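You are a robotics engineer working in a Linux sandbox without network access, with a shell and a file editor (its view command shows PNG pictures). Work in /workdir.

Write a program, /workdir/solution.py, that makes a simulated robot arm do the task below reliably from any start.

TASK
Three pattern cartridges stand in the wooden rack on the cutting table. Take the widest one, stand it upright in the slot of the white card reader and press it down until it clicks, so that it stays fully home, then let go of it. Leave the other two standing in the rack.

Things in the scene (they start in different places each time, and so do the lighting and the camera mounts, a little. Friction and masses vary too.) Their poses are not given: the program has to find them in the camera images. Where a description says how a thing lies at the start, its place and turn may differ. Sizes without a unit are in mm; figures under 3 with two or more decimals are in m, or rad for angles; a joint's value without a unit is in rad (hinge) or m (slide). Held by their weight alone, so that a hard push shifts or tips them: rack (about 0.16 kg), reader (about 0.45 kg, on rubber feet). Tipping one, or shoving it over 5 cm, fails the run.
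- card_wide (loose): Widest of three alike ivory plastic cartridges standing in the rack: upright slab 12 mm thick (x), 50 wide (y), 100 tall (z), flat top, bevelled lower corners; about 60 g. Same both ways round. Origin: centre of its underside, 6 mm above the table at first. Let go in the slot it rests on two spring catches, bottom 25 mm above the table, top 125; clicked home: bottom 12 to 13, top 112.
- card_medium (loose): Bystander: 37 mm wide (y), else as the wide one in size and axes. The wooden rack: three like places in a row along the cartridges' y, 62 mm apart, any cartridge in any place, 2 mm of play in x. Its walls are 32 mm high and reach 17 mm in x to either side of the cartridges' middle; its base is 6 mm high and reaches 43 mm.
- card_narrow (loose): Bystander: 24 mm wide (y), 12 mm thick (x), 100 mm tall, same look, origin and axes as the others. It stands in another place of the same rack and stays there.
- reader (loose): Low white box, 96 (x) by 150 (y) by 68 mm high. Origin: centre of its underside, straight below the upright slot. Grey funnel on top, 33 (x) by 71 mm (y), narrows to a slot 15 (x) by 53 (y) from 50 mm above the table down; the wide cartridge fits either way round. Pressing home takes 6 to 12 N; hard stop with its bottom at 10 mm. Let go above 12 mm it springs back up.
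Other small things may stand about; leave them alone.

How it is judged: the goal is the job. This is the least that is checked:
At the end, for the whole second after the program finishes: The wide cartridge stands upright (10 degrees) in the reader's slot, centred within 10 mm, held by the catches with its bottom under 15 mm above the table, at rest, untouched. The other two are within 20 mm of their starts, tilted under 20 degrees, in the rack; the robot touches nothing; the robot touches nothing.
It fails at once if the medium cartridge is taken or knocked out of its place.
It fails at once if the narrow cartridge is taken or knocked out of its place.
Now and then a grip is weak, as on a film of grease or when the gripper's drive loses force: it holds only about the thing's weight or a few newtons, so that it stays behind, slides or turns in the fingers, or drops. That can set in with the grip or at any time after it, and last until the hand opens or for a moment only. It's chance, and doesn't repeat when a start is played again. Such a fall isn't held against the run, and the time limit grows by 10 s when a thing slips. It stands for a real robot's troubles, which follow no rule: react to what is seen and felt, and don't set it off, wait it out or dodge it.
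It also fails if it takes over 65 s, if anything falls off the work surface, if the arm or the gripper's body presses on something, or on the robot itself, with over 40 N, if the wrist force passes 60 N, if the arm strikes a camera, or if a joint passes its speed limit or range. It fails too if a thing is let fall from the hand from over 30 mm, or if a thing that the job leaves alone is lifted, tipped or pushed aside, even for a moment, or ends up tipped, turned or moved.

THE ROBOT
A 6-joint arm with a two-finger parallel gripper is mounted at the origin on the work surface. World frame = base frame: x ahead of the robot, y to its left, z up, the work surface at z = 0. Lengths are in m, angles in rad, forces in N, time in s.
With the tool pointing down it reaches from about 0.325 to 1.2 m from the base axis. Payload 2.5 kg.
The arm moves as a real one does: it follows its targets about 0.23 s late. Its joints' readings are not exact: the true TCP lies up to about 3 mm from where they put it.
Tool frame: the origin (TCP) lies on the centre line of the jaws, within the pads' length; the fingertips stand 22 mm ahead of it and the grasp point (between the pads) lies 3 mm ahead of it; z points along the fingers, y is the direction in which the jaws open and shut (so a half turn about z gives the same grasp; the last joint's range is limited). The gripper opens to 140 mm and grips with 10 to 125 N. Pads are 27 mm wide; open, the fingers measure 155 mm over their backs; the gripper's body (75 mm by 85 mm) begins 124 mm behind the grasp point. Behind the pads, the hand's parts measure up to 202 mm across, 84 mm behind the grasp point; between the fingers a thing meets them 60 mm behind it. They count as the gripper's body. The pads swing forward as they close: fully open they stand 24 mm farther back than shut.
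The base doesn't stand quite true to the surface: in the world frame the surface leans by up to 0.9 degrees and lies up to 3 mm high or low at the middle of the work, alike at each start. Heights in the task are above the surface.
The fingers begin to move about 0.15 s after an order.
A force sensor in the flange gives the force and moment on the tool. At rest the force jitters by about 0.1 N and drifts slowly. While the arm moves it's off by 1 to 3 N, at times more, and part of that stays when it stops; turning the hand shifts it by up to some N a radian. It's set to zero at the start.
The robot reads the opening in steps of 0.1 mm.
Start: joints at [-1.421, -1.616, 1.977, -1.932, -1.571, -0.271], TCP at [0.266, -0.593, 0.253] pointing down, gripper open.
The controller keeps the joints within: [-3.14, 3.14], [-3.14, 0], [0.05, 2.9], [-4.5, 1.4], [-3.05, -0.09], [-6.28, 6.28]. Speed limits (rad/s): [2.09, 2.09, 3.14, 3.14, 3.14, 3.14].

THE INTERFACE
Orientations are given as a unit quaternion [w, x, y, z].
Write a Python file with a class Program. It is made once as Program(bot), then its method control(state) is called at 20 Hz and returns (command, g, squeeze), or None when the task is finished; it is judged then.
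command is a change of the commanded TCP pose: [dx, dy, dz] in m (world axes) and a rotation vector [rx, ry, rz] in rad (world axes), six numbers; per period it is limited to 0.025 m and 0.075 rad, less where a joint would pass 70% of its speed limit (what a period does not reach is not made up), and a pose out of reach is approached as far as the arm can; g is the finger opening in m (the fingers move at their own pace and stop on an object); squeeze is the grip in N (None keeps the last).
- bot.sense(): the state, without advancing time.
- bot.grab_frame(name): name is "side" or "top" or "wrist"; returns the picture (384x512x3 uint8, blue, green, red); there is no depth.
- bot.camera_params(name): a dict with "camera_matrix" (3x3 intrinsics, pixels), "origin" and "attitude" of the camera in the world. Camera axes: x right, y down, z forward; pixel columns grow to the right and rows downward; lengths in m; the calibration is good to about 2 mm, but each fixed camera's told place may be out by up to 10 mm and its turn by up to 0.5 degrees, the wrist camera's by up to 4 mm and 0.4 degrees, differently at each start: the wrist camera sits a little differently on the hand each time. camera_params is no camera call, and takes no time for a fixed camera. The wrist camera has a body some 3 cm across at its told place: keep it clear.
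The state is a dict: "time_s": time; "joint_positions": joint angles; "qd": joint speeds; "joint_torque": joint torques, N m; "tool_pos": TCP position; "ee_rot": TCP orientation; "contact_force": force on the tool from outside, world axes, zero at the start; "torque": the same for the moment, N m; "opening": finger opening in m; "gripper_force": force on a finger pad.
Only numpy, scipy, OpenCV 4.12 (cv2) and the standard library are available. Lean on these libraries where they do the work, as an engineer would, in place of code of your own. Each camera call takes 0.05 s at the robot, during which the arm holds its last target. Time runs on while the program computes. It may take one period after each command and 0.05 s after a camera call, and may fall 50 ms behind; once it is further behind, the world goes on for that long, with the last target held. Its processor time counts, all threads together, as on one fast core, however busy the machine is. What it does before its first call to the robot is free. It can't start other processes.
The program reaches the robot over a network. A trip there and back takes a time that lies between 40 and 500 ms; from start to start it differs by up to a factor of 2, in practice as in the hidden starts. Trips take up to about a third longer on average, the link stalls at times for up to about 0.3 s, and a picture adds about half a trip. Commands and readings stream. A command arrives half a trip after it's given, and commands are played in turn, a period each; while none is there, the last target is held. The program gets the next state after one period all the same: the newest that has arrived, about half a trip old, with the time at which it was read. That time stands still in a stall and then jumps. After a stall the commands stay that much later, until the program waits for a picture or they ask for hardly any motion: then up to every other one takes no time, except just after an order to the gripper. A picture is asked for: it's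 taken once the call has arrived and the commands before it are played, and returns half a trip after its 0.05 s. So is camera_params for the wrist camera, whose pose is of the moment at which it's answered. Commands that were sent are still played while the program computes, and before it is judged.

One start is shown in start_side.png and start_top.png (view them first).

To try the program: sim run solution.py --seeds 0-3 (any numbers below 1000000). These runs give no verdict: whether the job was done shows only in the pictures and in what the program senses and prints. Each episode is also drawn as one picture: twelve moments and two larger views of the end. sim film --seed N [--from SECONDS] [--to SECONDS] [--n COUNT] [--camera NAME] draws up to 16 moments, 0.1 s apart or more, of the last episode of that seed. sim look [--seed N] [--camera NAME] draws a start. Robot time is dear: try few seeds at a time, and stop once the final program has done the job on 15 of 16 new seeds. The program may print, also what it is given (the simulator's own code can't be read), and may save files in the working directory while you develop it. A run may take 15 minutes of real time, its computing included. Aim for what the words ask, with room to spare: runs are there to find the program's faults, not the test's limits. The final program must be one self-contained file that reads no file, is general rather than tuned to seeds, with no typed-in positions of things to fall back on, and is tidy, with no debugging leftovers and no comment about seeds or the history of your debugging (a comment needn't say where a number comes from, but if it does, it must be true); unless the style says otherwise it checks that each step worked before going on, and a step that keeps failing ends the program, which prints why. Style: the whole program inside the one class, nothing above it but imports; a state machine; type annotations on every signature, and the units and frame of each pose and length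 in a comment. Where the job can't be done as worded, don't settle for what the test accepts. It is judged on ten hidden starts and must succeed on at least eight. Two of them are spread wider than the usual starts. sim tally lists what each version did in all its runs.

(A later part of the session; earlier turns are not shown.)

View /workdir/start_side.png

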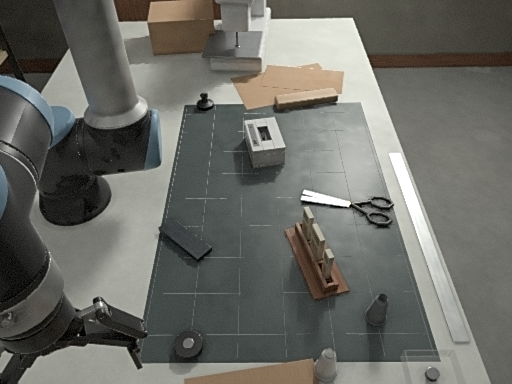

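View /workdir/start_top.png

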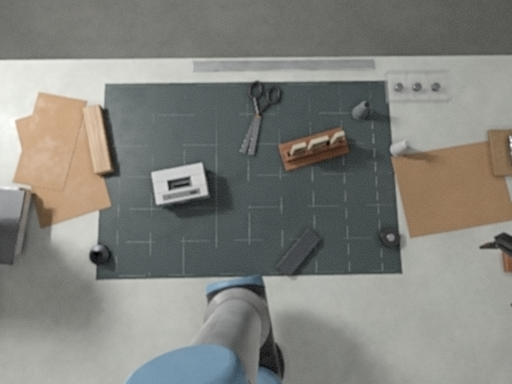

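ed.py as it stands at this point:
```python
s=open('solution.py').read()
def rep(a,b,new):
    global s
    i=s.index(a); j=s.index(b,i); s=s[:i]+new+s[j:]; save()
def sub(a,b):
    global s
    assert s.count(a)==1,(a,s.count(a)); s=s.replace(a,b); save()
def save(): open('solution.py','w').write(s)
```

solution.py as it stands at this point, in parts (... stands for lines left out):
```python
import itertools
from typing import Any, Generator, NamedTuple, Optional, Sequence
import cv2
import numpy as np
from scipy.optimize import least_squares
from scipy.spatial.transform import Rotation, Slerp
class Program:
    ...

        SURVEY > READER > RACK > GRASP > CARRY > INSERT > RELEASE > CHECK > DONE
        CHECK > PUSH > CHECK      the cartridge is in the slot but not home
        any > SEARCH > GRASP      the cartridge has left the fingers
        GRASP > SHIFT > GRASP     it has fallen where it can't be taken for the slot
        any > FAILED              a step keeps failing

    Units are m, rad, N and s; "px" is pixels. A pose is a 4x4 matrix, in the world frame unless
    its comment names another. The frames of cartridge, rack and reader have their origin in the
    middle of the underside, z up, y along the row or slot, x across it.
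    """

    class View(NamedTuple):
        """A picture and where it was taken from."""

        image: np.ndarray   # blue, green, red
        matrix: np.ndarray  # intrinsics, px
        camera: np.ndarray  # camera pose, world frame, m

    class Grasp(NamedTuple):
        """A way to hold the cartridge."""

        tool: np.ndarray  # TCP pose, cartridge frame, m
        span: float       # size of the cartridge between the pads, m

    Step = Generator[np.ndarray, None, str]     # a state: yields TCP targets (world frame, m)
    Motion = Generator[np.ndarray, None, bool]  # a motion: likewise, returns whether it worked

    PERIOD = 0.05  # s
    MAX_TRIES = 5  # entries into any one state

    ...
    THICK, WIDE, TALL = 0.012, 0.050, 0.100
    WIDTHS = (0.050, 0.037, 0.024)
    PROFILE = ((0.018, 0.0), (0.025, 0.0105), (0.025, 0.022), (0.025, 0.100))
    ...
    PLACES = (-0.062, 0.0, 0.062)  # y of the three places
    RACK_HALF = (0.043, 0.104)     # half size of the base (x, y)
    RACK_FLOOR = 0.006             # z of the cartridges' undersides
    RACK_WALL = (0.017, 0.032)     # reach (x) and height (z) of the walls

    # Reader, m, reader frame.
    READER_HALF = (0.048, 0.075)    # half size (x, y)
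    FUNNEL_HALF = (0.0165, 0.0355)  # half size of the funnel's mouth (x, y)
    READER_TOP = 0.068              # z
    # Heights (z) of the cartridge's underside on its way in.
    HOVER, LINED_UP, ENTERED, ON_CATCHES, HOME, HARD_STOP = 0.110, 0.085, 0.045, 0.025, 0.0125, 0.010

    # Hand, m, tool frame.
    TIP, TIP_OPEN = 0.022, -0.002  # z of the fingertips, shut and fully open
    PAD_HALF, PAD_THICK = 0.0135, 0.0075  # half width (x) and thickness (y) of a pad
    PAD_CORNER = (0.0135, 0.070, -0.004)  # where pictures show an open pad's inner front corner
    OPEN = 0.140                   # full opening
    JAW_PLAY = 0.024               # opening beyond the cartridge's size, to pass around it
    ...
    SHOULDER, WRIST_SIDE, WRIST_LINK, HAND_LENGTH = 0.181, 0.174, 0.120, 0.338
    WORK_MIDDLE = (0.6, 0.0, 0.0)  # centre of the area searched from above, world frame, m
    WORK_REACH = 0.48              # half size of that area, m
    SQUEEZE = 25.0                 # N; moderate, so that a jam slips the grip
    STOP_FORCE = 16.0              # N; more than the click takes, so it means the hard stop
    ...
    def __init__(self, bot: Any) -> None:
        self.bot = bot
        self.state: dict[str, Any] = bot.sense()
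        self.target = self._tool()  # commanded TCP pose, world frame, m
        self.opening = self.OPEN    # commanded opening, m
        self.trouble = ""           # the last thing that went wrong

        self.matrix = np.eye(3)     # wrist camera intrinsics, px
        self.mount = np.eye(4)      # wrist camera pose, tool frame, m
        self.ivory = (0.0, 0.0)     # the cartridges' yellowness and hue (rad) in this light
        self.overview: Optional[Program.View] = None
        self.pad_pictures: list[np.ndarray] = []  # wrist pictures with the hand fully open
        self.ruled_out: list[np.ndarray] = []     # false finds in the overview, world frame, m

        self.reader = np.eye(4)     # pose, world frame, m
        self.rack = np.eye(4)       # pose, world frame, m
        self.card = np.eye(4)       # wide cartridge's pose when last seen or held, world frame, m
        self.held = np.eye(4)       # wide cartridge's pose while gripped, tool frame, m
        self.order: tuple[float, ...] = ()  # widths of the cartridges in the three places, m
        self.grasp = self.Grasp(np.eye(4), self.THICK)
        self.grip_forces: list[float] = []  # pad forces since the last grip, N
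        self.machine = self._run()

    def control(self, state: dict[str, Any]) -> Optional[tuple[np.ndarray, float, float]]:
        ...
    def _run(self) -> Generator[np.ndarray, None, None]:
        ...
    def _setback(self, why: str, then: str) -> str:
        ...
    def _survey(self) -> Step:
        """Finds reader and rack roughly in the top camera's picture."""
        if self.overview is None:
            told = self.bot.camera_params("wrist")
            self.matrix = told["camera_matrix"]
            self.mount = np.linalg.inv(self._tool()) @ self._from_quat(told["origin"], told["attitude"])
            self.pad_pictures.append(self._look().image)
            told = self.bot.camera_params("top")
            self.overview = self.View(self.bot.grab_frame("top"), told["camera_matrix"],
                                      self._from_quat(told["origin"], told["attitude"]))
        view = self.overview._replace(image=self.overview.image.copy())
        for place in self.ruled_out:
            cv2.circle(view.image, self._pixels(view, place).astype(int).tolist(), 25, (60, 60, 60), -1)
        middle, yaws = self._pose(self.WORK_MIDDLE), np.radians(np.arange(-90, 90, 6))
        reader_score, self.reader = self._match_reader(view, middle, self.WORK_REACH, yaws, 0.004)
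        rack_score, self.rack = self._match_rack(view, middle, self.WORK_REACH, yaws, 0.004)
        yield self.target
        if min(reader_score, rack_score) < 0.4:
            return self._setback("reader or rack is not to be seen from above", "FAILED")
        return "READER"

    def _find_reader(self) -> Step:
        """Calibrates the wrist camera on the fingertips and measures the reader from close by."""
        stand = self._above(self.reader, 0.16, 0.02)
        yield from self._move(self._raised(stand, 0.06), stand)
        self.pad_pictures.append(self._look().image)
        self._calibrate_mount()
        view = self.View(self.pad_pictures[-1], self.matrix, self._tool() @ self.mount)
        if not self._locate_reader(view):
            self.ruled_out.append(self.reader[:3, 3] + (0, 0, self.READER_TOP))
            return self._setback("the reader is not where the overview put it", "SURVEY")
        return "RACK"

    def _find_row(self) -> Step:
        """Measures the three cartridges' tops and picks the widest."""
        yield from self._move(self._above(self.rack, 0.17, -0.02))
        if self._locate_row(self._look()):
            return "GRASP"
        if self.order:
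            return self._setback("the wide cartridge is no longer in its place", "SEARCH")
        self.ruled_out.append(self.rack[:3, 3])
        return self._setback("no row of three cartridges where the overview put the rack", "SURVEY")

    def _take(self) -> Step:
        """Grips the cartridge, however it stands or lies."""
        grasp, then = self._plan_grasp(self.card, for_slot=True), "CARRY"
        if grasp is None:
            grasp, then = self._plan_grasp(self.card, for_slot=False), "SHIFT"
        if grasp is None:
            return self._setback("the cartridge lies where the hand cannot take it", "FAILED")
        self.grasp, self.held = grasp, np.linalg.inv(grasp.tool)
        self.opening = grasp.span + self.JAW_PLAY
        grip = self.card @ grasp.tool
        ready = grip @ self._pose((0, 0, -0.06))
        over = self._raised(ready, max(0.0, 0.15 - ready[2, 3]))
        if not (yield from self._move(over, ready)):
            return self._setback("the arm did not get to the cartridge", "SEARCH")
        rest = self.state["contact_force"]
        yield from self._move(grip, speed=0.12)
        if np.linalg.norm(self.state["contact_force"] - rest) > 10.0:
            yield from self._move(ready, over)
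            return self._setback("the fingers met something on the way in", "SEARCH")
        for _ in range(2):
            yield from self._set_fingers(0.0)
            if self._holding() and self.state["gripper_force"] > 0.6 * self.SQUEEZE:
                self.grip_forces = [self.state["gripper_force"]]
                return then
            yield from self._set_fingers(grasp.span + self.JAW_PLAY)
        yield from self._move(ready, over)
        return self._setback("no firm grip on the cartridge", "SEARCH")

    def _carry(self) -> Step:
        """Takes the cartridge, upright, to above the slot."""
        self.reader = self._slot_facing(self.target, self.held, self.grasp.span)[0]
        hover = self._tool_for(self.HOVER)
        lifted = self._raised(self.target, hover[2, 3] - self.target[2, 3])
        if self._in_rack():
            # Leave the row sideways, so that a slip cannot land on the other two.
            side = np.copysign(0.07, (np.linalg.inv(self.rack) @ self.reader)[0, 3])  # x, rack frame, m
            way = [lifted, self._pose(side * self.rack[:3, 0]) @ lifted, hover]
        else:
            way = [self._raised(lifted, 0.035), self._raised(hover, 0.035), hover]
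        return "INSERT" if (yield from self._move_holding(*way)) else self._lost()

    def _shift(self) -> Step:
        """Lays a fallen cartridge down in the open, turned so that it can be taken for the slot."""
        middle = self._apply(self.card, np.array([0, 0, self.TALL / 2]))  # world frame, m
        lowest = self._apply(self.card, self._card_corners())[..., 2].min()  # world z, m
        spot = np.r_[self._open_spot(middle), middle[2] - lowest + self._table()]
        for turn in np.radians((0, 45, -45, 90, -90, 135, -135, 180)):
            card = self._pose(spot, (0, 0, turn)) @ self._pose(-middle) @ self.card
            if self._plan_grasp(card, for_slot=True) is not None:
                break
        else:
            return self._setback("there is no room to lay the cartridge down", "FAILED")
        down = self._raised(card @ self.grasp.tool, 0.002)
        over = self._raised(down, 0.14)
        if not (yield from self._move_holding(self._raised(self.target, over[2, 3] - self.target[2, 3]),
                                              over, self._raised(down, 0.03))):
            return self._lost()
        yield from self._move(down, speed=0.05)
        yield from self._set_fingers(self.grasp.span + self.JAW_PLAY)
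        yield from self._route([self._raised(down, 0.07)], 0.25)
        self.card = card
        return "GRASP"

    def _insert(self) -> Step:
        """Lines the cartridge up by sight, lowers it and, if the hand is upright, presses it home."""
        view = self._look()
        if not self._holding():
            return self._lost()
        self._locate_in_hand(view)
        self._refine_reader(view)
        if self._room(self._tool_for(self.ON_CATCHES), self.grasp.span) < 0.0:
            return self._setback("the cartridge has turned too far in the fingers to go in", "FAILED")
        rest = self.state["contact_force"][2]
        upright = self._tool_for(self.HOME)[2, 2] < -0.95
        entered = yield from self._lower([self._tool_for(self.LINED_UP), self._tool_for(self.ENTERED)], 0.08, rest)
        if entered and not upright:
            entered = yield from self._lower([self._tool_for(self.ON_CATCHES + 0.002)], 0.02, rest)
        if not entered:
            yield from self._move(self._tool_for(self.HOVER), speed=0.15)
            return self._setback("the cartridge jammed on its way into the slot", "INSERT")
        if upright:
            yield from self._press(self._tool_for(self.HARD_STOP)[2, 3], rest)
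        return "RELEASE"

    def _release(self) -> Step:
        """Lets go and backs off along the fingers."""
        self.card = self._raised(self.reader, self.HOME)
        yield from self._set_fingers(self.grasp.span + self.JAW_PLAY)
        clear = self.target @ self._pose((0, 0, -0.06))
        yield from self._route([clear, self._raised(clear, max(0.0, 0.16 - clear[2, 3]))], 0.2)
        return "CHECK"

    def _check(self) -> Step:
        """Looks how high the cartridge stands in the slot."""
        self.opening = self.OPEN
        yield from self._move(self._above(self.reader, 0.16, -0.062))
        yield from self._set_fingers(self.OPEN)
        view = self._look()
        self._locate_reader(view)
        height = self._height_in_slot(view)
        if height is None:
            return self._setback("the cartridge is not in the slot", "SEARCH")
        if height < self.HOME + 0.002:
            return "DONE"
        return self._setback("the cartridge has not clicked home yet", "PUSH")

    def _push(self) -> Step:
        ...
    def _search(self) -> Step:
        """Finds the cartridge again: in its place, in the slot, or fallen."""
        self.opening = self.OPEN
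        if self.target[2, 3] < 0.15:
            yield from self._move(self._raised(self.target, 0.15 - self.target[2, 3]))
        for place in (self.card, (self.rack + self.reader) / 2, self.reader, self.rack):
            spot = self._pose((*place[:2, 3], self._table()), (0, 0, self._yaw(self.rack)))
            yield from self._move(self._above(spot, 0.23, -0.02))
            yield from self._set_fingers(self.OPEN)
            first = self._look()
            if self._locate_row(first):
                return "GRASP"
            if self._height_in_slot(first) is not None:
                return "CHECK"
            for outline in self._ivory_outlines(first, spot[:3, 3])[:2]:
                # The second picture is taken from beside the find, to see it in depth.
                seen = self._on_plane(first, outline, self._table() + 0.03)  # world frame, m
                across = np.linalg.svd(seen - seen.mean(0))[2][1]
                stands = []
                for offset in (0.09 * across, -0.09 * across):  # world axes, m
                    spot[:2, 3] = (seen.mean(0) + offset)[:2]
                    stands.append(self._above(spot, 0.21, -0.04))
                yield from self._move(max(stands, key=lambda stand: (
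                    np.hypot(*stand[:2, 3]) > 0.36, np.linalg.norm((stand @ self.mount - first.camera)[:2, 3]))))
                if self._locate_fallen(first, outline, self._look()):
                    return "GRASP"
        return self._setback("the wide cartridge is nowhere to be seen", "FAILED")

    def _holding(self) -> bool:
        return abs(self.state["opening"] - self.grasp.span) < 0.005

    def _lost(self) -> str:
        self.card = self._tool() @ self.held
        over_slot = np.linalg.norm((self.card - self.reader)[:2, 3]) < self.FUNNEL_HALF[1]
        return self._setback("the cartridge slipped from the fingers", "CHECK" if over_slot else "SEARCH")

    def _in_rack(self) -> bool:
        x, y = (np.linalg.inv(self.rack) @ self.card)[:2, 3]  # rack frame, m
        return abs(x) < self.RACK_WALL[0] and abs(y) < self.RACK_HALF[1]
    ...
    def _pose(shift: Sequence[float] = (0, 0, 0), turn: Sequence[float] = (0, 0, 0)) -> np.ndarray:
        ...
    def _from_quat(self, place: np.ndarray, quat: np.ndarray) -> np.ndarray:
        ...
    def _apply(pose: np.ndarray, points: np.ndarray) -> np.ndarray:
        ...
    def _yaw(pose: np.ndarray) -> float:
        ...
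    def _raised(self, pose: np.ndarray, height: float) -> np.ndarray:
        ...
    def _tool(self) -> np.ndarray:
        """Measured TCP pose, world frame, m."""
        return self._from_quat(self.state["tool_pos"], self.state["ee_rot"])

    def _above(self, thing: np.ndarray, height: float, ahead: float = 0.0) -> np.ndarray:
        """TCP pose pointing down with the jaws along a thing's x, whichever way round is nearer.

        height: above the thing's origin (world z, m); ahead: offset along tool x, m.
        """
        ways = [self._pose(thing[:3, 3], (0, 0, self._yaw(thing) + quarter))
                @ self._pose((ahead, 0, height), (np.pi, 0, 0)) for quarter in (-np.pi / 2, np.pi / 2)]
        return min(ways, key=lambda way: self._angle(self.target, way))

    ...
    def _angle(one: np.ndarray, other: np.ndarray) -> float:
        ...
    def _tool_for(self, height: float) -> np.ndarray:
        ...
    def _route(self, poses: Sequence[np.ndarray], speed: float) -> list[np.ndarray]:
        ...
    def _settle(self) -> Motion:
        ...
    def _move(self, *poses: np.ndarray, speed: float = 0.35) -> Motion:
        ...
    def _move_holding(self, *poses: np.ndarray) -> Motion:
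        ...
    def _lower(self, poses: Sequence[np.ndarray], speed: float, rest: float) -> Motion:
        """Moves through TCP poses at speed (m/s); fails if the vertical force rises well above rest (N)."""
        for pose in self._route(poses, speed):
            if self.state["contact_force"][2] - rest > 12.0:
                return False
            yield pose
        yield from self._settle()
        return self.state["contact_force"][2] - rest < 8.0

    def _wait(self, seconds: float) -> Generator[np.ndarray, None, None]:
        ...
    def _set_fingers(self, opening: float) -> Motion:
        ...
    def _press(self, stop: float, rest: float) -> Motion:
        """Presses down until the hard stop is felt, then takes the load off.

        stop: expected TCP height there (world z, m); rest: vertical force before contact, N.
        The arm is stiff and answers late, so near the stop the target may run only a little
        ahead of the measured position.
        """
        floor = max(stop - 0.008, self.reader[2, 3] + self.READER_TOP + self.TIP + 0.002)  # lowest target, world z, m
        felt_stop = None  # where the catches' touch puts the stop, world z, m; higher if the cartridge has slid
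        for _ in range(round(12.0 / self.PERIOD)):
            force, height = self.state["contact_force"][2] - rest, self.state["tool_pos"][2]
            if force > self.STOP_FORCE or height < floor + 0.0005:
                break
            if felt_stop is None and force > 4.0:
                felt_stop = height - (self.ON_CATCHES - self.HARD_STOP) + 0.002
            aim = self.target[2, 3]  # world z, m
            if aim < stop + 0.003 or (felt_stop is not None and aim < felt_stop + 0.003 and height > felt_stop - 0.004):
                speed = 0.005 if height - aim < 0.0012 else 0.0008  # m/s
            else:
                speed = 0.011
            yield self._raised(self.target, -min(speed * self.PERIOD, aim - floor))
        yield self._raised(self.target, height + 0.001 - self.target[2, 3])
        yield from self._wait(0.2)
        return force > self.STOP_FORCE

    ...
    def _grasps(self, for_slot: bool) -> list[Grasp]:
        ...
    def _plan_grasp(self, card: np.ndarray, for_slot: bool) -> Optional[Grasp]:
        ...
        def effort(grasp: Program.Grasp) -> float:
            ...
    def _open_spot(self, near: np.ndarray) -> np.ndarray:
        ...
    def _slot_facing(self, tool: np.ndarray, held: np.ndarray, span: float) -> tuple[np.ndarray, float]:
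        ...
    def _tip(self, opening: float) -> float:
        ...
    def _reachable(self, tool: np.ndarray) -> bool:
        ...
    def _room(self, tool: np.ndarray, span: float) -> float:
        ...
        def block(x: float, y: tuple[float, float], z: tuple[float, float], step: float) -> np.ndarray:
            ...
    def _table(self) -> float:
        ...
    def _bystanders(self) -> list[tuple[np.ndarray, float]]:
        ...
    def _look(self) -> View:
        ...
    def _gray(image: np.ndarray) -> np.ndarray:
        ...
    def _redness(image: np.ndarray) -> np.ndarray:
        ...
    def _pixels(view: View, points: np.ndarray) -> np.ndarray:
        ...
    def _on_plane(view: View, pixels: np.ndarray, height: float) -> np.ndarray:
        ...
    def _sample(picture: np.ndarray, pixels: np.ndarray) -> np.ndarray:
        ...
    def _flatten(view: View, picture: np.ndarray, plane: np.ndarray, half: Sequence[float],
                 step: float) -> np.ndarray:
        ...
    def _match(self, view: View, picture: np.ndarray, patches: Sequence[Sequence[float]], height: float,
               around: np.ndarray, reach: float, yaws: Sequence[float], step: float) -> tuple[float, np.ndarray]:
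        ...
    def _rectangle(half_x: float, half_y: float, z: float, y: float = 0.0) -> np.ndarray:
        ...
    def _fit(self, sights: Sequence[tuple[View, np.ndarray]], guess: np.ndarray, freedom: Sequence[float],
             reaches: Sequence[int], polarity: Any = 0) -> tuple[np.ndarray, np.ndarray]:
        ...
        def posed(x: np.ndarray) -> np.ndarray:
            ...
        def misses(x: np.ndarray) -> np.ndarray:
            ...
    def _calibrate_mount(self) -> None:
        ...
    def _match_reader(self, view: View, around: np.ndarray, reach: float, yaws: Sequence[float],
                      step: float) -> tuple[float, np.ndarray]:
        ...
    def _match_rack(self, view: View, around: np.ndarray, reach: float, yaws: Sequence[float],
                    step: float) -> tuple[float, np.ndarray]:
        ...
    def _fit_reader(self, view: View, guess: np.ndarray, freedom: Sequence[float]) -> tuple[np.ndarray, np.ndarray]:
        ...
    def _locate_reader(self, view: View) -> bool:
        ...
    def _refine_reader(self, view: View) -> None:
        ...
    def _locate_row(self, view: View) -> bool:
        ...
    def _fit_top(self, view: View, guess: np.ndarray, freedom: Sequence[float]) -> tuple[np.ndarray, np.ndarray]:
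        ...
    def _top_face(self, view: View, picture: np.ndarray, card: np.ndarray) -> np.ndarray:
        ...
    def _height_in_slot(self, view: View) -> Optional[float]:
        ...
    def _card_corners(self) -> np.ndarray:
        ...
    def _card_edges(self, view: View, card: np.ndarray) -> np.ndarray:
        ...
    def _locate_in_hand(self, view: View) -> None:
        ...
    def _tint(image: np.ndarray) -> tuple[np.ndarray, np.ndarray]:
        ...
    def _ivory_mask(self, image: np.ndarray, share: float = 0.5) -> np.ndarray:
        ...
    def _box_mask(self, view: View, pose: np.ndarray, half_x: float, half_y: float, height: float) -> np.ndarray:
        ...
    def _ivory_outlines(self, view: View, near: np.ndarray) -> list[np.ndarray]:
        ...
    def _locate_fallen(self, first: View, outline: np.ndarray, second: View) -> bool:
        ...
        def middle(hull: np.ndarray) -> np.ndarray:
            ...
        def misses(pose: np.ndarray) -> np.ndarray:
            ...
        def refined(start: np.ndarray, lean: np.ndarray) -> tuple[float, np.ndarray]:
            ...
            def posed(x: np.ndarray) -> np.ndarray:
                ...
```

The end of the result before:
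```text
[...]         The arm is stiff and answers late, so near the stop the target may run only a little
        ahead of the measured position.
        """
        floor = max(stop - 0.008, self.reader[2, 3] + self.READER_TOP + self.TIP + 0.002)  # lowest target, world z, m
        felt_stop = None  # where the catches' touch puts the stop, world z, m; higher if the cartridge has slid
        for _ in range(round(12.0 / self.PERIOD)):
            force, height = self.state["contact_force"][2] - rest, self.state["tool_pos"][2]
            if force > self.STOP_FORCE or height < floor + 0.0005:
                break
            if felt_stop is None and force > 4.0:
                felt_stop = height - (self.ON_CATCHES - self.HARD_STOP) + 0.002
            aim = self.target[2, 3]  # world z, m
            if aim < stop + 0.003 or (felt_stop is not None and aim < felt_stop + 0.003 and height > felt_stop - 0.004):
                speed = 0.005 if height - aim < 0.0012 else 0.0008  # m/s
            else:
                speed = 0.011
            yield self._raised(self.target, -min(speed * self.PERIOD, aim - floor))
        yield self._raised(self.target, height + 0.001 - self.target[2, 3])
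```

```bash
cd /workdir; python3 - <<'E'
from ed import *
rep("        floor = max(stop - 0.008","        yield self._raised(self.target, height + 0.001",'''        # Lowest target (world z, m); it keeps the fingertips off the reader.
        floor = max(stop - 0.008, self.reader[2, 3] + self.READER_TOP + self.TIP + 0.002)
        careful = False
        for _ in range(round(15.0 / self.PERIOD)):
            force = self.state["contact_force"][2] - rest  # N
            height, aim = self.state["tool_pos"][2], self.target[2, 3]  # measured, commanded; world z, m
            if force > self.STOP_FORCE or height < floor + 0.0005:
                break
            careful = careful or force > 2.5 or aim < stop + 0.003
            speed = 0.011 if not careful else 0.005 if height - aim < 0.0014 else 0.0008  # m/s
            yield self._raised(self.target, -min(speed * self.PERIOD, aim - floor))
''')
sub("""        The arm is stiff and answers late, so near the stop the target may run only a little
        ahead of the measured position.""","""        The arm is stiff and answers late, so once the catches are felt or the stop is near, the
        target may run only a little ahead of the measured position.""")
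sub("0.110, 0.085, 0.045, 0.025","0.110, 0.085, 0.047, 0.025")
sub('''        """Moves through TCP poses at speed (m/s); fails if the vertical force rises well above rest (N)."""
        for pose in self._route(poses, speed):
            if self.state["contact_force"][2] - rest > 12.0:
                return False
            yield pose
        yield from self._settle()
        return self.state["contact_force"][2] - rest < 8.0''','''        """Takes the cartridge through TCP poses at speed (m/s); fails if it jams or leaves the fingers.

        rest: vertical force before contact, N.
        """
        for pose in self._route(poses, speed):
            if self.state["contact_force"][2] - rest > 12.0 or not self._holding():
                return False
            yield pose
        yield from self._settle()
        return self.state["contact_force"][2] - rest < 8.0 and self._holding()''')
sub('''speed=0.15)
            return self._setback("the cartridge jammed''','''speed=0.15)
            if not self._holding():
                return self._lost()
            return self._setback("the cartridge jammed''')
rep("        yield from self._move(self._above(self.rack, 0.17","        self.ruled_out.append(self.rack",'''        for height, ahead in ((0.17, -0.02), (0.20, -0.06)):  # viewpoints as for _above, m
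            yield from self._move(self._above(self.rack, height, ahead))
            if self._locate_row(self._look()):
                return "GRASP"
''')
sub("so that a slip cannot land on the other two.","so that the way does not lead over the other two.")
sub("""    Units are m, rad, N and s; "px" is pixels. A pose is a 4x4 matrix, in the world frame unless
    its comment names another. The frames""","""    Units are m, rad, N and s; "px" is pixels. Poses (4x4 matrices) and lengths are in the world
    frame unless a comment names another. The frames""")
sub(""" of cartridge, rack and reader have their origin in the
    middle of the underside, z up, y along the row or slot, x across it.""",""" of cartridge, rack and reader have their
    origin in the middle of the underside, z up, y along the row or slot, x across it.""")
C=[("        stand = self._above(self.reader, 0.16, 0.02)","TCP pose, world frame, m"),
("        middle, yaws = self._pose(self.WORK_MIDDLE), np.radians(np.arange(-90, 90, 6))","world frame; m, rad"),
("        grip = self.card @ grasp.tool","TCP pose at the grip, world frame, m"),
("        ready = grip @ self._pose((0, 0, -0.06))","the same, backed off along tool z"),
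("        over = self._raised(ready, max(0.0, 0.15 - ready[2, 3]))","the same, above rack and reader (world z)"),
("        hover = self._tool_for(self.HOVER)","TCP pose over the slot, world frame, m"),
("        lifted = self._raised(self.target, hover[2, 3] - self.target[2, 3])","straight up to the same height"),
("            way = [self._raised(lifted, 0.035), self._raised(hover, 0.035), hover]","higher (m), to clear the row"),
("        spot = np.r_[self._open_spot(middle), middle[2] - lowest + self._table()]","new middle, world frame, m"),
("            card = self._pose(spot, (0, 0, turn)) @ self._pose(-middle) @ self.card","new pose, world frame, m"),
("        down = self._raised(card @ self.grasp.tool, 0.002)","TCP pose for letting go, world frame, m"),
("        over = self._raised(down, 0.14)","the same, above rack and reader (world z)"),
("        clear = self.target @ self._pose((0, 0, -0.06))","TCP pose backed off along tool z, world frame, m"),
("        yield from self._move(self._above(self.reader, 0.16, -0.062))","m; the camera is then over the slot"),
("        height = self._height_in_slot(view)","z, reader frame, m"),
("        if self.target[2, 3] < 0.15:","world z, m"),
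("            spot = self._pose((*place[:2, 3], self._table()), (0, 0, self._yaw(self.rack)))","world frame, m"),
("                stands = []","TCP poses, world frame, m"),
("        return abs(self.state[\"opening\"] - self.grasp.span) < 0.005","m"),
]
for a,c in C: sub(a+"\n",a+"  # "+c+"\n")
E
awk 'length>120{print FNR": "length": "$0}' solution.py; sed -n '490,$p' solution.py
```

```text
534: 121:         flat = self._flatten(self.overview, self._redness(self.overview.image), self._pose(self.WORK_MIDDLE), half, step)
        if for_slot:
            ways = [*itertools.product([self.THICK], (0, 30, -30, 45, -45, 60, -60), (0.065, 0.078)),
                    *itertools.product([self.WIDE], (45, -45, 60, -60, 70, -70), (0.070, 0.082))]
        else:
            ways = [*itertools.product((self.THICK, self.WIDE), (90, -90), (0.05, 0.035, 0.065, 0.02, 0.08))]
        grasps = []
        for (span, slant, z), half_turn in itertools.product(ways, (0.0, np.pi)):
            yaw = np.pi / 2 if span == self.THICK else 0.0
            tips = (self._pose((0, 0, z), (0, 0, yaw)) @ self._pose(turn=(0, np.radians(slant), 0))
                    @ self._pose(turn=(np.pi, 0, 0)) @ self._pose(turn=(0, 0, half_turn)))  # cartridge frame, m
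            if span == self.WIDE:
                # The pads' leading corners stop just short of the face the cartridge lies on.
                inset = 0.0035 + self.PAD_HALF * abs(tips[2, 2])  # x, cartridge frame, m
                tips[0, 3] = np.sign(tips[0, 2]) * (self.THICK / 2 - inset)
            grasps.append(self.Grasp(tips @ self._pose((0, 0, -self._tip(span))), span))
        return grasps

    def _plan_grasp(self, card: np.ndarray, for_slot: bool) -> Optional[Grasp]:
        """The most upright grasp with room at the cartridge's pose and, if for the slot, at the reader."""
        def effort(grasp: Program.Grasp) -> float:
            grip = card @ grasp.tool
            slants = np.arccos(np.clip([-grip[2, 2], -grasp.tool[2, 2]], -1, 1))  # here and at the reader, rad
            off_middle = abs(grasp.tool[2, 3] - self.TALL / 2)  # m
            return float(slants @ slants + 0.1 * self._angle(self.target, grip) + 10 * off_middle)

        best, best_room = None, 0.002  # m
        for grasp in sorted(self._grasps(for_slot), key=effort):
            grip = card @ grasp.tool
            if grip[2, 2] > -0.6 or not self._reachable(grip):
                continue
            room = self._room(grip, grasp.span)
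            if room > best_room:
                room = min(room, *(self._room(grip @ self._pose((0, 0, -back)), grasp.span) for back in (0.03, 0.06)))
            if room > best_room and for_slot:
                room = min(room, self._slot_facing(grip, np.linalg.inv(grasp.tool), grasp.span)[1])
            if room > 0.005:
                return grasp
            if room > best_room:
                best, best_room = grasp, room
        return best

    def _open_spot(self, near: np.ndarray) -> np.ndarray:
        """A place (x, y) close to near where the overview shows bare table; world frame, m."""
        half, step = (0.24, 0.4), 0.004  # m
        flat = self._flatten(self.overview, self._redness(self.overview.image), self._pose(self.WORK_MIDDLE), half, step)
        flat = cv2.GaussianBlur(flat, (0, 0), 1.5)
        bare = np.abs(flat - np.median(flat)) < 0.018
        room = cv2.distanceTransform(np.pad(bare[1:-1, 1:-1], 1).astype(np.uint8), cv2.DIST_L2, 3) * step
        places = np.argwhere(np.ones_like(bare))[:, ::-1] * step - half + self.WORK_MIDDLE[:2]
        merit = np.minimum(room.ravel(), 0.11) - 0.15 * np.linalg.norm(places - near[:2], axis=1)
        return places[merit.argmax()]

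    def _slot_facing(self, tool: np.ndarray, held: np.ndarray, span: float) -> tuple[np.ndarray, float]:
        """The reader's pose, turned whichever way round suits a grip, and the hand's room there (m).

        tool: TCP pose at the grip; held: cartridge pose, tool frame; span: opening, m.
        """
        options = []
        for half_turn in (0.0, np.pi):
            reader = self.reader @ self._pose(turn=(0, 0, half_turn))
            seated = reader @ self._pose((0, 0, self.ON_CATCHES)) @ np.linalg.inv(held)
            room = self._room(seated, span) if self._reachable(seated) else -1.0
            options.append((min(room, 0.005), -self._angle(tool, seated), reader, room))
        return max(options, key=lambda option: option[:2])[2:]

    def _tip(self, opening: float) -> float:
        """z of the fingertips (tool frame, m) at an opening (m): the pads swing back as they part."""
        return self.TIP + (self.TIP_OPEN - self.TIP) * (opening / self.OPEN) ** 2

    def _reachable(self, tool: np.ndarray) -> bool:
        """Whether the arm takes a TCP pose without folding up, stretching out or locking its wrist."""
        wrist = tool[:3, 3] - self.HAND_LENGTH * tool[:3, 2]  # world frame, m
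        radius = np.hypot(*wrist[:2])
        if radius < 0.3:
            return False
        base = np.arctan2(wrist[1], wrist[0]) - np.arcsin(self.WRIST_SIDE / radius)  # rad
        sideways = np.array([-np.sin(base), np.cos(base), 0.0])
        link = np.cross(tool[:3, 2], sideways)
        if np.linalg.norm(link) < 0.4:
            return False
        forearm_end = wrist - self.WRIST_SIDE * sideways - self.WRIST_LINK * link / np.linalg.norm(link)
        return 0.2 < np.linalg.norm(forearm_end - (0, 0, self.SHOULDER)) < 1.14

    def _room(self, tool: np.ndarray, span: float) -> float:
        """Least gap (m) between the hand at a TCP pose, opened around span (m), and the known things."""
        def block(x: float, y: tuple[float, float], z: tuple[float, float], step: float) -> np.ndarray:
            axes = [np.linspace(low, high, int((high - low) / step) + 2) for low, high in ((-x, x), y, z)]
            half = np.stack(np.meshgrid(*axes), -1).reshape(-1, 3)
            return np.r_[half, half * (1, -1, 1)]

        jaw, tip = (span + self.JAW_PLAY) / 2, self._tip(span)
        # Points in the hand's parts, tool frame, m.
        pads = block(self.PAD_HALF, (span / 2, jaw + self.PAD_THICK), (-0.035, tip), 0.012)
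        links = block(0.02, (0.0, jaw + 0.045), (-0.12, -0.035), 0.02)
        body = np.r_[block(0.045, (0.0, 0.045), (-0.36, -0.12), 0.03),
                     block(0.02, (0.0, 0.02), (-0.02, 0.02), 0.02) + self.mount[:3, 3]]
        pads, links, body = (self._apply(tool, part) for part in (pads, links, body))
        table = self._table()
        # Pads may skim what the cartridge lies on; the bulky parts keep above small things on the table.
        pads[:, 2] += 0.003
        gaps = [pads[:, 2].min() - table + 0.003, links[:, 2].min() - table - 0.02,
                body[:, 2].min() - table - 0.06]
        # Boxes as (pose of the underside's middle, half size x, half size y, height), m.
        boxes = [(self.reader, *self.READER_HALF, self.READER_TOP), (self.rack, *self.RACK_HALF, self.RACK_FLOOR),
                 (self.rack, self.RACK_WALL[0], self.RACK_HALF[1], self.RACK_WALL[1])]
        boxes += [(pose, self.THICK / 2, width / 2, self.TALL) for pose, width in self._bystanders()]
        for pose, half_x, half_y, height in boxes:
            inverse = np.linalg.inv(pose)
            for part, allowance in ((pads, 0.0), (np.r_[links, body], 0.008)):
                beyond = np.abs(self._apply(inverse, part) - (0, 0, height / 2)) - (half_x, half_y, height / 2)
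                gaps.append(beyond.max(1).min() - allowance)
        return float(min(gaps))

    def _table(self) -> float:
        """Height of the table between rack and reader, world z, m."""
        return float(self.rack[2, 3] + self.reader[2, 3]) / 2

    def _bystanders(self) -> list[tuple[np.ndarray, float]]:
        """Pose (world frame) and width of the two other cartridges, m."""
        return [(self.rack @ self._pose((0, y, self.RACK_FLOOR)), width)
                for y, width in zip(self.PLACES, self.order) if width != self.WIDE]

    # ------------------------------------------------------------------ picture tools

    def _look(self) -> View:
        """A wrist picture; the arm has to be at rest."""
        image = self.bot.grab_frame("wrist")
        self.state = self.bot.sense()
        return self.View(image, self.matrix, self._tool() @ self.mount)

    @staticmethod
    def _gray(image: np.ndarray) -> np.ndarray:
        return cv2.cvtColor(image, cv2.COLOR_BGR2GRAY).astype(np.float32)

    @staticmethod
    def _redness(image: np.ndarray) -> np.ndarray:
        blue, green, red = cv2.split(image.astype(np.float32))
        return (red - green) / (blue + green + red + 30)

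    @staticmethod
    def _pixels(view: View, points: np.ndarray) -> np.ndarray:
        """Where points (world frame, m) appear in a view, px."""
        rays = (points - view.camera[:3, 3]) @ (view.camera[:3, :3] @ view.matrix.T)
        return rays[..., :2] / rays[..., 2:]

    @staticmethod
    def _on_plane(view: View, pixels: np.ndarray, height: float) -> np.ndarray:
        """The points (world frame, m) seen at pixels (px) on the level plane at height (world z, m)."""
        rays = np.c_[pixels, np.ones(len(pixels))] @ (view.camera[:3, :3] @ np.linalg.inv(view.matrix)).T
        return view.camera[:3, 3] + rays * (height - view.camera[2, 3]) / rays[:, 2:]

    @staticmethod
    def _sample(picture: np.ndarray, pixels: np.ndarray) -> np.ndarray:
        """A picture's values at a two-dimensional array of positions (px)."""
        return cv2.remap(picture, pixels.astype(np.float32), None, cv2.INTER_CUBIC, borderMode=cv2.BORDER_REPLICATE)

    @staticmethod
    def _flatten(view: View, picture: np.ndarray, plane: np.ndarray, half: Sequence[float],
                 step: float) -> np.ndarray:
        """A picture redrawn on the x-y plane of a pose, out to +-half (m), at step (m) per cell."""
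        grid = np.array([[step, 0, -half[0]], [0, step, -half[1]], [0, 0, 0], [0, 0, 1]])
        warp = view.matrix @ (np.linalg.inv(view.camera) @ plane)[:3] @ grid
        return cv2.warpPerspective(picture, warp, [2 * round(h / step) + 1 for h in half],
                                   flags=cv2.INTER_LINEAR | cv2.WARP_INVERSE_MAP, borderMode=cv2.BORDER_REPLICATE)

    def _match(self, view: View, picture: np.ndarray, patches: Sequence[Sequence[float]], height: float,
               around: np.ndarray, reach: float, yaws: Sequence[float], step: float) -> tuple[float, np.ndarray]:
        """Score and pose of the best match of a level pattern, within reach (m) and yaws (rad) of a pose.

        patches: rectangles (y, half size x, half size y, brightness) at z = height in the thing's
        frame, m; step: resolution, m.
        """
        cells = np.round(np.max([(hx, abs(y) + hy) for y, hx, hy, _ in patches], 0) / step).astype(int) + 6
        x, y = np.meshgrid(*(np.arange(-n, n + 1) * step for n in cells))
        template = np.zeros(x.shape, np.float32)
        for middle, hx, hy, value in patches:
            cover = np.clip((hx - abs(x)) / step + 0.5, 0, 1) * np.clip((hy - abs(y - middle)) / step + 0.5, 0, 1)
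            template += cover * (value - template)
        spare = round(reach / step)
        best = (-1.0, around)
        for yaw in yaws:
            frame = around @ self._pose(turn=(0, 0, yaw))
            flat = self._flatten(view, picture, frame @ self._pose((0, 0, height)), (cells + spare) * step, step)
            _, score, _, at = cv2.minMaxLoc(cv2.matchTemplate(flat, template, cv2.TM_CCOEFF_NORMED))
            if score > best[0]:
                best = (score, frame @ self._pose(((at[0] - spare) * step, (at[1] - spare) * step, 0)))
        return best

    @staticmethod
    def _rectangle(half_x: float, half_y: float, z: float, y: float = 0.0) -> np.ndarray:
        """Edges of a level rectangle, anticlockwise, the +y end first (thing's frame, m)."""
        corners = np.array([[half_x, half_y, 0], [-half_x, half_y, 0], [-half_x, -half_y, 0], [half_x, -half_y, 0]])
        return np.stack([corners, np.roll(corners, -1, 0)], 1) + (0, y, z)

    def _fit(self, sights: Sequence[tuple[View, np.ndarray]], guess: np.ndarray, freedom: Sequence[float],
             reaches: Sequence[int], polarity: Any = 0) -> tuple[np.ndarray, np.ndarray]:
        """Refines a pose until the thing's edges lie on edges in the pictures.

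        sights: views, each with the edges it shows (thing's frame, m); freedom: expected error of
        the guess along (m) and about (rad) its axes; reaches: search distance of each round, px;
        polarity: per edge, -1 if brighter inside, 1 if darker inside, 0 if either.
        Returns the pose and, per edge, the share of it that was found.
        """
        count, scale = 10, np.array(freedom)
        along = np.linspace(0.12, 0.88, count)[:, None]

        def posed(x: np.ndarray) -> np.ndarray:
            return guess @ self._pose(x[:3] * scale[:3], x[3:] * scale[3:])

        def misses(x: np.ndarray) -> np.ndarray:
            pose = posed(x)
            return np.concatenate([((self._pixels(view, self._apply(pose, points)) - spots) * normals).sum(1)
                                   for view, points, spots, normals in found])

        x = np.zeros(6)
        for reach in reaches:
            found, strengths = [], []
            for view, edges in sights:
                points = (edges[:, :1] * (1 - along) + edges[:, 1:] * along).reshape(-1, 3)
                spots = self._pixels(view, self._apply(posed(x), points))
                tangents = np.repeat(np.diff(self._pixels(view, self._apply(posed(x), edges)), axis=1)[:, 0], count, 0)
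                tangents /= np.linalg.norm(tangents, axis=1, keepdims=True) + 1e-9
                normals = tangents[:, ::-1] * (-1, 1)
                offsets = np.arange(-reach - 1, reach + 1.01, 0.25)  # px
                probes, gray = spots[:, None] + offsets[:, None] * normals[:, None], self._gray(view.image)
                profile = np.mean([self._sample(gray, probes + k * tangents[:, None]) for k in (-1, 0, 1)], 0)
                sign = np.repeat(np.broadcast_to(polarity, len(edges)), count)[:, None]
                slope = profile[:, 8:] - profile[:, :-8]
                slope = np.where(sign == 0, np.abs(slope), slope * sign)
                near_peak = np.abs(np.arange(slope.shape[1]) - slope.argmax(1)[:, None]) <= 4
                crest = np.clip(slope - 0.7 * slope.max(1, keepdims=True), 0, None) * near_peak + 1e-9
                offset = crest @ offsets[4:-4] / crest.sum(1)
                found.append((view, points, spots + offset[:, None] * normals, normals))
                strengths.append(np.clip(slope.max(1) / 25, 0, 1))
            weight = np.concatenate(strengths)
            x = least_squares(lambda x: np.r_[weight * np.arcsinh(2 * misses(x)), x], x, method="lm", max_nfev=60).x
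        return posed(x), ((np.abs(misses(x)) < 1.0) & (weight > 0.4)).reshape(-1, count).mean(1)

    # ------------------------------------------------------------------ finding things

    def _calibrate_mount(self) -> None:
        """Corrects the wrist camera's place on the hand from where it sees the open fingertips."""
        x, y, z = self.PAD_CORNER
        edges = np.array([[(x, side * y, z), end] for side in (1, -1)
                          for end in ((x, side * (y + self.PAD_THICK), z), (-x, side * y, z))])
        sights = [(self.View(image, self.matrix, self.mount), edges) for image in self.pad_pictures]
        pads, found = self._fit(sights, np.eye(4), (0.003, 0.003, 0.003, 0, 0, 0.004), (8, 4, 2))
        if found.mean() > 0.5:
            self.mount = np.linalg.inv(pads) @ self.mount

    def _match_reader(self, view: View, around: np.ndarray, reach: float, yaws: Sequence[float],
                      step: float) -> tuple[float, np.ndarray]:
        """Matches the white top with its dark funnel; arguments as for _match."""
        patches = ((0, *self.READER_HALF, 1.0), (0, *self.FUNNEL_HALF, 0.2))
        return self._match(view, view.image.min(2).astype(np.float32), patches, self.READER_TOP,
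                           around, reach, yaws, step)

    def _match_rack(self, view: View, around: np.ndarray, reach: float, yaws: Sequence[float],
                    step: float) -> tuple[float, np.ndarray]:
        """Matches the reddish base; arguments as for _match."""
        return self._match(view, self._redness(view.image), ((0, *self.RACK_HALF, 1.0),), self.RACK_FLOOR,
                           around, reach, yaws, step)

    def _fit_reader(self, view: View, guess: np.ndarray, freedom: Sequence[float]) -> tuple[np.ndarray, np.ndarray]:
        """Fits the rims of the top and of the funnel; arguments and result as for _fit."""
        edges = np.r_[self._rectangle(*self.READER_HALF, self.READER_TOP),
                      self._rectangle(*self.FUNNEL_HALF, self.READER_TOP)]
        return self._fit([(view, edges)], guess, freedom, (6, 3, 2), [-1] * 4 + [1] * 4)

    def _locate_reader(self, view: View) -> bool:
        """Measures the reader in a clear view."""
        _, guess = self._match_reader(view, self.reader, 0.036, np.radians(np.arange(-10, 11, 2)), 0.002)
        pose, found = self._fit_reader(view, guess, (0.01, 0.01, 0.01, 0, 0, 0.05))
        if found.mean() > 0.6:
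            self.reader = pose
        return found.mean() > 0.6

    def _refine_reader(self, view: View) -> None:
        """Corrects the reader's pose in a view that the hand and the cartridge partly block."""
        pose, found = self._fit_reader(view, self.reader, (0.002, 0.002, 0.0003, 0, 0, 0.005))
        if found.mean() > 0.4:
            self.reader = pose

    def _locate_row(self, view: View) -> bool:
        """Measures the row of cartridges; true if all three stand in it."""
        score, rack = self._match_rack(view, self.rack, 0.036, np.radians(np.arange(-8, 9, 2)), 0.003)
        if score < 0.5:
            return False
        gray, top, fits = self._gray(view.image), self.RACK_FLOOR + self.TALL, []
        for order in [self.order] if self.order else itertools.permutations(self.WIDTHS):
            patches = [(y, self.THICK / 2, width / 2, 1.0) for y, width in zip(self.PLACES, order)]
            score, guess = self._match(view, gray, patches, top, rack, 0.008, np.radians([-1.5, 0, 1.5]), 0.001)
            edges = np.concatenate([self._rectangle(hx, hy, top, y) for y, hx, hy, _ in patches])
            pose, found = self._fit([(view, edges)], guess, (0.005, 0.005, 0.008, 0, 0, 0.03), (5, 3, 2), -1)
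            fits.append((score + found[::2].mean(), order, pose, found))
        _, order, pose, found = max(fits, key=lambda fit: fit[0])
        if found[::2].mean() < 0.75:
            return False
        card = pose @ self._pose((0, self.PLACES[order.index(self.WIDE)], self.RACK_FLOOR))
        card, found = self._fit_top(view, card, (0.002, 0.002, 0, 0, 0, 0.03))
        if found.mean() < 0.7:
            return False
        self.rack, self.order, self.card = pose, order, card
        self.ivory = tuple(float(np.median(self._top_face(view, part, card))) for part in self._tint(view.image))
        return True

    def _fit_top(self, view: View, guess: np.ndarray, freedom: Sequence[float]) -> tuple[np.ndarray, np.ndarray]:
        """Fits the wide cartridge's top face; arguments and result as for _fit."""
        return self._fit([(view, self._rectangle(self.THICK / 2, self.WIDE / 2, self.TALL))],
                         guess, freedom, (3, 2))

    def _top_face(self, view: View, picture: np.ndarray, card: np.ndarray) -> np.ndarray:
        """A picture's values well inside the top face of the wide cartridge at a pose."""
        return self._flatten(view, picture, self._raised(card, self.TALL), (0.003, 0.02), 0.001)

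    def _height_in_slot(self, view: View) -> Optional[float]:
        """Height of the cartridge's underside (reader frame, m), or None if it isn't in the slot."""
        fits = [self._fit_top(view, self._raised(self.reader, height), (0.002, 0.001, 0.003, 0, 0, 0.02))
                for height in (self.HOME, self.ON_CATCHES)]
        card, found = max(fits, key=lambda fit: fit[1].mean())
        ivory_share = self._top_face(view, self._ivory_mask(view.image), card).mean()
        if found.mean() < 0.75 or ivory_share < 0.6:
            return None
        self.card = card
        return float(card[2, 3] - self.reader[2, 3])

    def _card_corners(self) -> np.ndarray:
        """The wide cartridge's two face outlines, anticlockwise seen from +x (cartridge frame, m)."""
        outline = [*self.PROFILE, *((-y, z) for y, z in reversed(self.PROFILE))]
        return np.array([[(x, y, z) for y, z in outline] for x in (self.THICK / 2, -self.THICK / 2)])

    def _card_edges(self, view: View, card: np.ndarray) -> np.ndarray:
        """The edges (cartridge frame, m) that a view shows of the cartridge at a pose."""
        eye = (np.linalg.inv(card) @ view.camera)[:3, 3]  # cartridge frame, m
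        faces = self._card_corners()
        outward = np.cross(np.roll(faces[0], -1, 0) - faces[0], (1, 0, 0))
        rim_seen = ((eye - faces[0]) * outward).sum(1) > 0
        edges = [faces[:, i] for i in range(len(rim_seen)) if rim_seen[i] or rim_seen[i - 1]]
        for face in faces:
            face_seen = eye[0] / face[0, 0] > 1
            edges += [(start, end) for start, end, seen in zip(face, np.roll(face, -1, 0), rim_seen)
                      if (seen or face_seen) and np.linalg.norm(end - start) > 0.012]
        return np.array(edges)

    def _locate_in_hand(self, view: View) -> None:
        """Measures how far the cartridge has slid and turned between the pads."""
        view = view._replace(camera=self.mount)  # everything here is in the tool frame, m
        edges = self._apply(self.held, self._card_edges(view, self.held))
        edges = edges[np.abs(edges[:, 1, 1] - edges[:, 0, 1]) > 0.8 * self.grasp.span]  # those from pad to pad
        inset = 0.0025 / self.grasp.span  # nearly end to end, so that the shorter printed stripes don't count
        along = np.linspace(inset, 1 - inset, 5)[:, None]
        points = (edges[:, :1] * (1 - along) + edges[:, 1:] * along).reshape(-1, 3)
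        pivot = (0, 0, self._tip(self.grasp.span) - 0.012)
        turns = np.radians(np.sinh(np.arange(-3, 3.01, 0.1)) * (2 if self.grasp.span == self.THICK else 5))
        slides = np.arange(-0.002, 0.033, 0.0005)
        shifts = -slides[:, None] * self.held[:3, 2]
        swings = [self._pose(pivot, (0, turn, 0)) @ self._pose(np.negative(pivot)) for turn in turns]
        spots = self._pixels(view, np.array([self._apply(swing, points + shifts[:, None]) for swing in swings]))
        rows = np.abs(cv2.Sobel(self._gray(view.image), cv2.CV_32F, 0, 1)) / 4
        strength = self._sample(np.sqrt(np.minimum(rows / 40, 1)), spots.reshape(-1, len(points), 2))
        score = strength.reshape(len(turns), len(slides), len(edges), -1).min(3).sum(2)
        # A slip has to show clearly to be believed, the more so if the grip has felt steady.
        doubt = 0.6 if np.ptp(self.grip_forces) > 0.15 * self.SQUEEZE else 1.0
        score -= doubt * np.minimum(np.hypot(turns[:, None] / 0.06, slides / 0.006), 1.0)
        turn, slide = np.unravel_index(score.argmax(), score.shape)
        if abs(turns[turn]) > 0.025 or slides[slide] > 0.004:
            self.held = swings[turn] @ self._pose(shifts[slide]) @ self.held

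    @staticmethod
    def _tint(image: np.ndarray) -> tuple[np.ndarray, np.ndarray]:
        """Per pixel: yellowness (0 for grey) and hue (rad, from yellow towards red)."""
        blue, green, red = cv2.split(cv2.GaussianBlur(image.astype(np.float32), (0, 0), 0.7))
        yellow = (green + red) / 2 - blue
        return yellow / (green + 40) * (green > 50), np.arctan2(red - green, yellow)

    def _ivory_mask(self, image: np.ndarray, share: float = 0.5) -> np.ndarray:
        """1 where a picture has the cartridges' hue and at least a share of their yellowness, else 0."""
        yellowness, hue = self._tint(image)
        redder = hue - self.ivory[1]  # rad
        return ((yellowness > share * self.ivory[0]) & (redder > -0.4) & (redder < 0.2)).astype(np.uint8)

    def _box_mask(self, view: View, pose: np.ndarray, half_x: float, half_y: float, height: float) -> np.ndarray:
        """True where a view shows a box that stands on a pose (sizes in m)."""
        corners = np.array(list(itertools.product((-half_x, half_x), (-half_y, half_y), (0, height))))
        hull = cv2.convexHull(self._pixels(view, self._apply(pose, corners)).astype(np.int32))
        return cv2.fillConvexPoly(np.zeros(view.image.shape[:2], np.uint8), hull, 1) > 0

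    def _ivory_outlines(self, view: View, near: np.ndarray) -> list[np.ndarray]:
        """Convex outlines (px) of ivory things, bystanders aside, by distance from near (world frame, m)."""
        # The reader's white sides take on the colour of a cartridge next to them.
        mask = np.where(self._box_mask(view, self.reader, *self.READER_HALF, self.READER_TOP),
                        self._ivory_mask(view.image, 0.8), self._ivory_mask(view.image))
        for pose, width in self._bystanders():
            mask[self._box_mask(view, pose, self.THICK / 2 + 0.003, width / 2 + 0.003, self.TALL + 0.003)] = 0
        mask = cv2.morphologyEx(mask, cv2.MORPH_OPEN, np.ones((3, 3)))
        mask = cv2.morphologyEx(mask, cv2.MORPH_CLOSE, np.ones((5, 5)))
        hulls = [cv2.convexHull(c) for c in cv2.findContours(mask, cv2.RETR_EXTERNAL, cv2.CHAIN_APPROX_SIMPLE)[0]]
        last = np.array(mask.shape[::-1]) - 1  # px
        whole = [hull[:, 0].astype(float) for hull in hulls
                 if 350 < cv2.contourArea(hull) < 12000 and np.all((hull > 0) & (hull < last))]
        return sorted(whole, key=lambda hull: np.linalg.norm(hull.mean(0) - self._pixels(view, near)))

    def _locate_fallen(self, first: View, outline: np.ndarray, second: View) -> bool:
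        """Measures the cartridge in any attitude from its outline (px) in one view, and a second view."""
        def middle(hull: np.ndarray) -> np.ndarray:
            return (hull.min(0) + hull.max(0))[None] / 2

        # Pair the outline with the one in the second view whose line of sight it meets.
        ray = np.concatenate([self._on_plane(first, middle(outline), z) for z in np.arange(0, 0.13, 0.005)])
        others = self._ivory_outlines(second, ray[0])
        gaps = np.array([np.linalg.norm(self._pixels(second, ray) - middle(other), axis=1) for other in others])  # px
        if not others or gaps.min() > 20:
            return False
        which, depth = np.unravel_index(gaps.argmin(), gaps.shape)
        angles = np.linspace(0, 2 * np.pi, 24, endpoint=False)
        directions = np.array([np.cos(angles), np.sin(angles)])
        extents = [(first, (outline @ directions).max(0)), (second, (others[which] @ directions).max(0))]  # px
        centred = self._pose((0, 0, -self.TALL / 2))  # cartridge frame in a frame at its middle, m
        corners = self._apply(centred, self._card_corners().reshape(-1, 3))

        def misses(pose: np.ndarray) -> np.ndarray:
            points = self._apply(pose, corners)
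            return np.arcsinh(np.concatenate([(self._pixels(view, points) @ directions).max(0) - extent
                                              for view, extent in extents]))

        def refined(start: np.ndarray, lean: np.ndarray) -> tuple[float, np.ndarray]:
            """Quality and pose after fitting outline, then edges; lean: freedom about the own axes, rad."""
            def posed(x: np.ndarray) -> np.ndarray:
                return start @ self._pose(x[:3] * 0.02, x[3:] * lean)

            pose = posed(least_squares(lambda x: np.r_[misses(posed(x)), x], np.zeros(6), method="lm", max_nfev=70).x)
            sights = [(view, self._apply(centred, self._card_edges(view, pose @ centred))) for view, _ in extents]
            pose, found = self._fit(sights, pose, (0.002, 0.002, 0.002, *lean / 8), (3, 2))
            sunk = self._table() - self._apply(pose, corners)[:, 2].min()  # depth below the table, m
            return float(found.mean() - 0.2 * np.abs(misses(pose)).mean() - 50 * max(0.0, sunk - 0.004)), pose

        seen = self._on_plane(first, outline, ray[depth, 2])
        long_way = np.linalg.svd(seen - seen.mean(0))[2][0]
        headings = [self._pose(ray[depth], (0, 0, np.arctan2(long_way[1], long_way[0]) + half_turn))
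                    for half_turn in (0.0, np.pi)]
        flat, quarter = self._pose(turn=(0, np.pi / 2, 0)), self._pose(turn=(0, 0, np.pi / 2))
        # At rest on a level surface (flat, on its side, upright) it is free only about the vertical.
        starts = [heading @ attitude for heading in headings for attitude in (flat, flat @ quarter)]
        starts.append(headings[0] @ quarter)
        fits = [refined(start, 0.4 * np.abs(start[2, :3])) for start in starts]
        if max(fit[0] for fit in fits) < 0.42:
            starts += [heading @ self._pose(turn=(0, np.pi / 4, 0)) for heading in headings]
            leaning = [refined(start, np.full(3, 0.4)) for start in starts]
            fits += [(quality - 0.1, pose) for quality, pose in leaning]
        quality, pose = max(fits, key=lambda fit: fit[0])
        if quality < 0.25:
            return False
        # Depth is the least sure; never take the cartridge to lie lower than what it rests on.
        lowest = self._apply(pose, corners)[:, 2].min()  # world z, m
        on_reader = abs(lowest - self.reader[2, 3] - self.READER_TOP) < 0.005
        support = self.reader[2, 3] + self.READER_TOP if on_reader else self._table()  # world z, m
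        self.card = self._raised(pose, max(0.0, support - lowest)) @ centred
        return True
```

```bash
cd /workdir; python3 - <<'E'
from ed import *
sub("""        flat = self._flatten(self.overview, self._redness(self.overview.image), self._pose(self.WORK_MIDDLE), half, step)
        flat = cv2.GaussianBlur(flat, (0, 0), 1.5)
""","""        redness = self._redness(self.overview.image)
        flat = self._flatten(self.overview, redness, self._pose(self.WORK_MIDDLE), half, step)
        flat = cv2.GaussianBlur(flat, (0, 0), 1.5)
""")
sub("""        def block(x: float, y: tuple[float, float], z: tuple[float, float], step: float) -> np.ndarray:
""","""        def block(x: float, y: tuple[float, float], z: tuple[float, float], step: float) -> np.ndarray:
            \"\"\"Points at most step apart in a box and its mirror image in y (tool frame, m).\"\"\"
""")
C=[("            grip = card @ grasp.tool\n            slants",None),
("        room = cv2.distanceTransform(np.pad(bare[1:-1, 1:-1], 1).astype(np.uint8), cv2.DIST_L2, 3) * step","m"),
("        places = np.argwhere(np.ones_like(bare))[:, ::-1] * step - half + self.WORK_MIDDLE[:2]","world frame, m"),
("            seated = reader @ self._pose((0, 0, self.ON_CATCHES)) @ np.linalg.inv(held)","TCP, world frame, m"),
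("        jaw, tip = (span + self.JAW_PLAY) / 2, self._tip(span)","y and z, tool frame, m"),
("        table = self._table()","world z, m"),
("        x, y, z = self.PAD_CORNER","tool frame, m"),
("        card = pose @ self._pose((0, self.PLACES[order.index(self.WIDE)], self.RACK_FLOOR))","world frame, m"),
("        pivot = (0, 0, self._tip(self.grasp.span) - 0.012)","middle of the contact, m"),
("        turns = np.radians(np.sinh(np.arange(-3, 3.01, 0.1)) * (2 if self.grasp.span == self.THICK else 5))","rad"),
("        slides = np.arange(-0.002, 0.033, 0.0005)","down the cartridge's length, m"),
("        seen = self._on_plane(first, outline, ray[depth, 2])","world frame, m"),
("        floor_dummy",None)]
for a,c in C:
    if c: sub(a+"\n",a+"  # "+c+"\n")
sub("whose line of sight it meets.","whose line of sight it meets (world frame, m).")
sub("    def _holding(self) -> bool:\n",'    def _holding(self) -> bool:\n        """Whether the opening is that of the fingers on the cartridge."""\n')
sub("    def _lost(self) -> str:\n",'    def _lost(self) -> str:\n        """Notes where the cartridge was lost and picks the state that looks for it."""\n')
E
awk 'length>120{print FNR": "length}' solution.py; python3 -m pyflakes solution.py 2>/dev/null; md5sum solution.py; sim run solution.py --seeds 100-105
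```

```text
b90e191a2b0492e42f27bd33caae84fa  solution.py
seed 100: ran (27.93 s, 0.36 s of it while the program computed)
  peaks (forces smoothed over 0.04 s; joint_speed as a share of its limit): {'wrist_N': 23.21, 'joint_speed': 0.48}
  printed:
    Done: the wide cartridge is home in the reader.
seed 101: ran (27.62 s, 0.57 s of it while the program computed)
  peaks (forces smoothed over 0.04 s; joint_speed as a share of its limit): {'wrist_N': 21.64, 'joint_speed': 0.42}
  printed:
    Done: the wide cartridge is home in the reader.
seed 102: ran (25.62 s, 0.58 s of it while the program computed)
  peaks (forces smoothed over 0.04 s; joint_speed as a share of its limit): {'wrist_N': 5.96, 'joint_speed': 0.34}
  printed:
    Done: the wide cartridge is home in the reader.
seed 103: ran (29.05 s, 0.39 s of it while the program computed)
  peaks (forces smoothed over 0.04 s; joint_speed as a share of its limit): {'wrist_N': 24.53, 'joint_speed': 0.41}
  printed:
    Done: the wide cartridge is home in the reader.
seed 104: ran (28.42 s, 0.47 s of it while the program computed)
  peaks (forces smoothed over 0.04 s; joint_speed as a share of its limit): {'wrist_N': 30.02, 'joint_speed': 0.32}
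  printed:
    Done: the wide cartridge is home in the reader.
seed 105: ran (30.58 s, 0.5 s of it while the program computed)
  peaks (forces smoothed over 0.04 s; joint_speed as a share of its limit): {'wrist_N': 25.04, 'joint_speed': 0.28}
  printed:
    Done: the wide cartridge is home in the reader.
seed 100 drawn, picture: /workdir/pics/film_38_100.png
seed 101 drawn, picture: /workdir/pics/film_38_101.png
seed 102 drawn, picture: /workdir/pics/film_38_102.png
seed 103 drawn, picture: /workdir/pics/film_38_103.png
seed 104 drawn, picture: /workdir/pics/film_38_104.png
seed 105 drawn, picture: /workdir/pics/film_38_105.png
6 run
```

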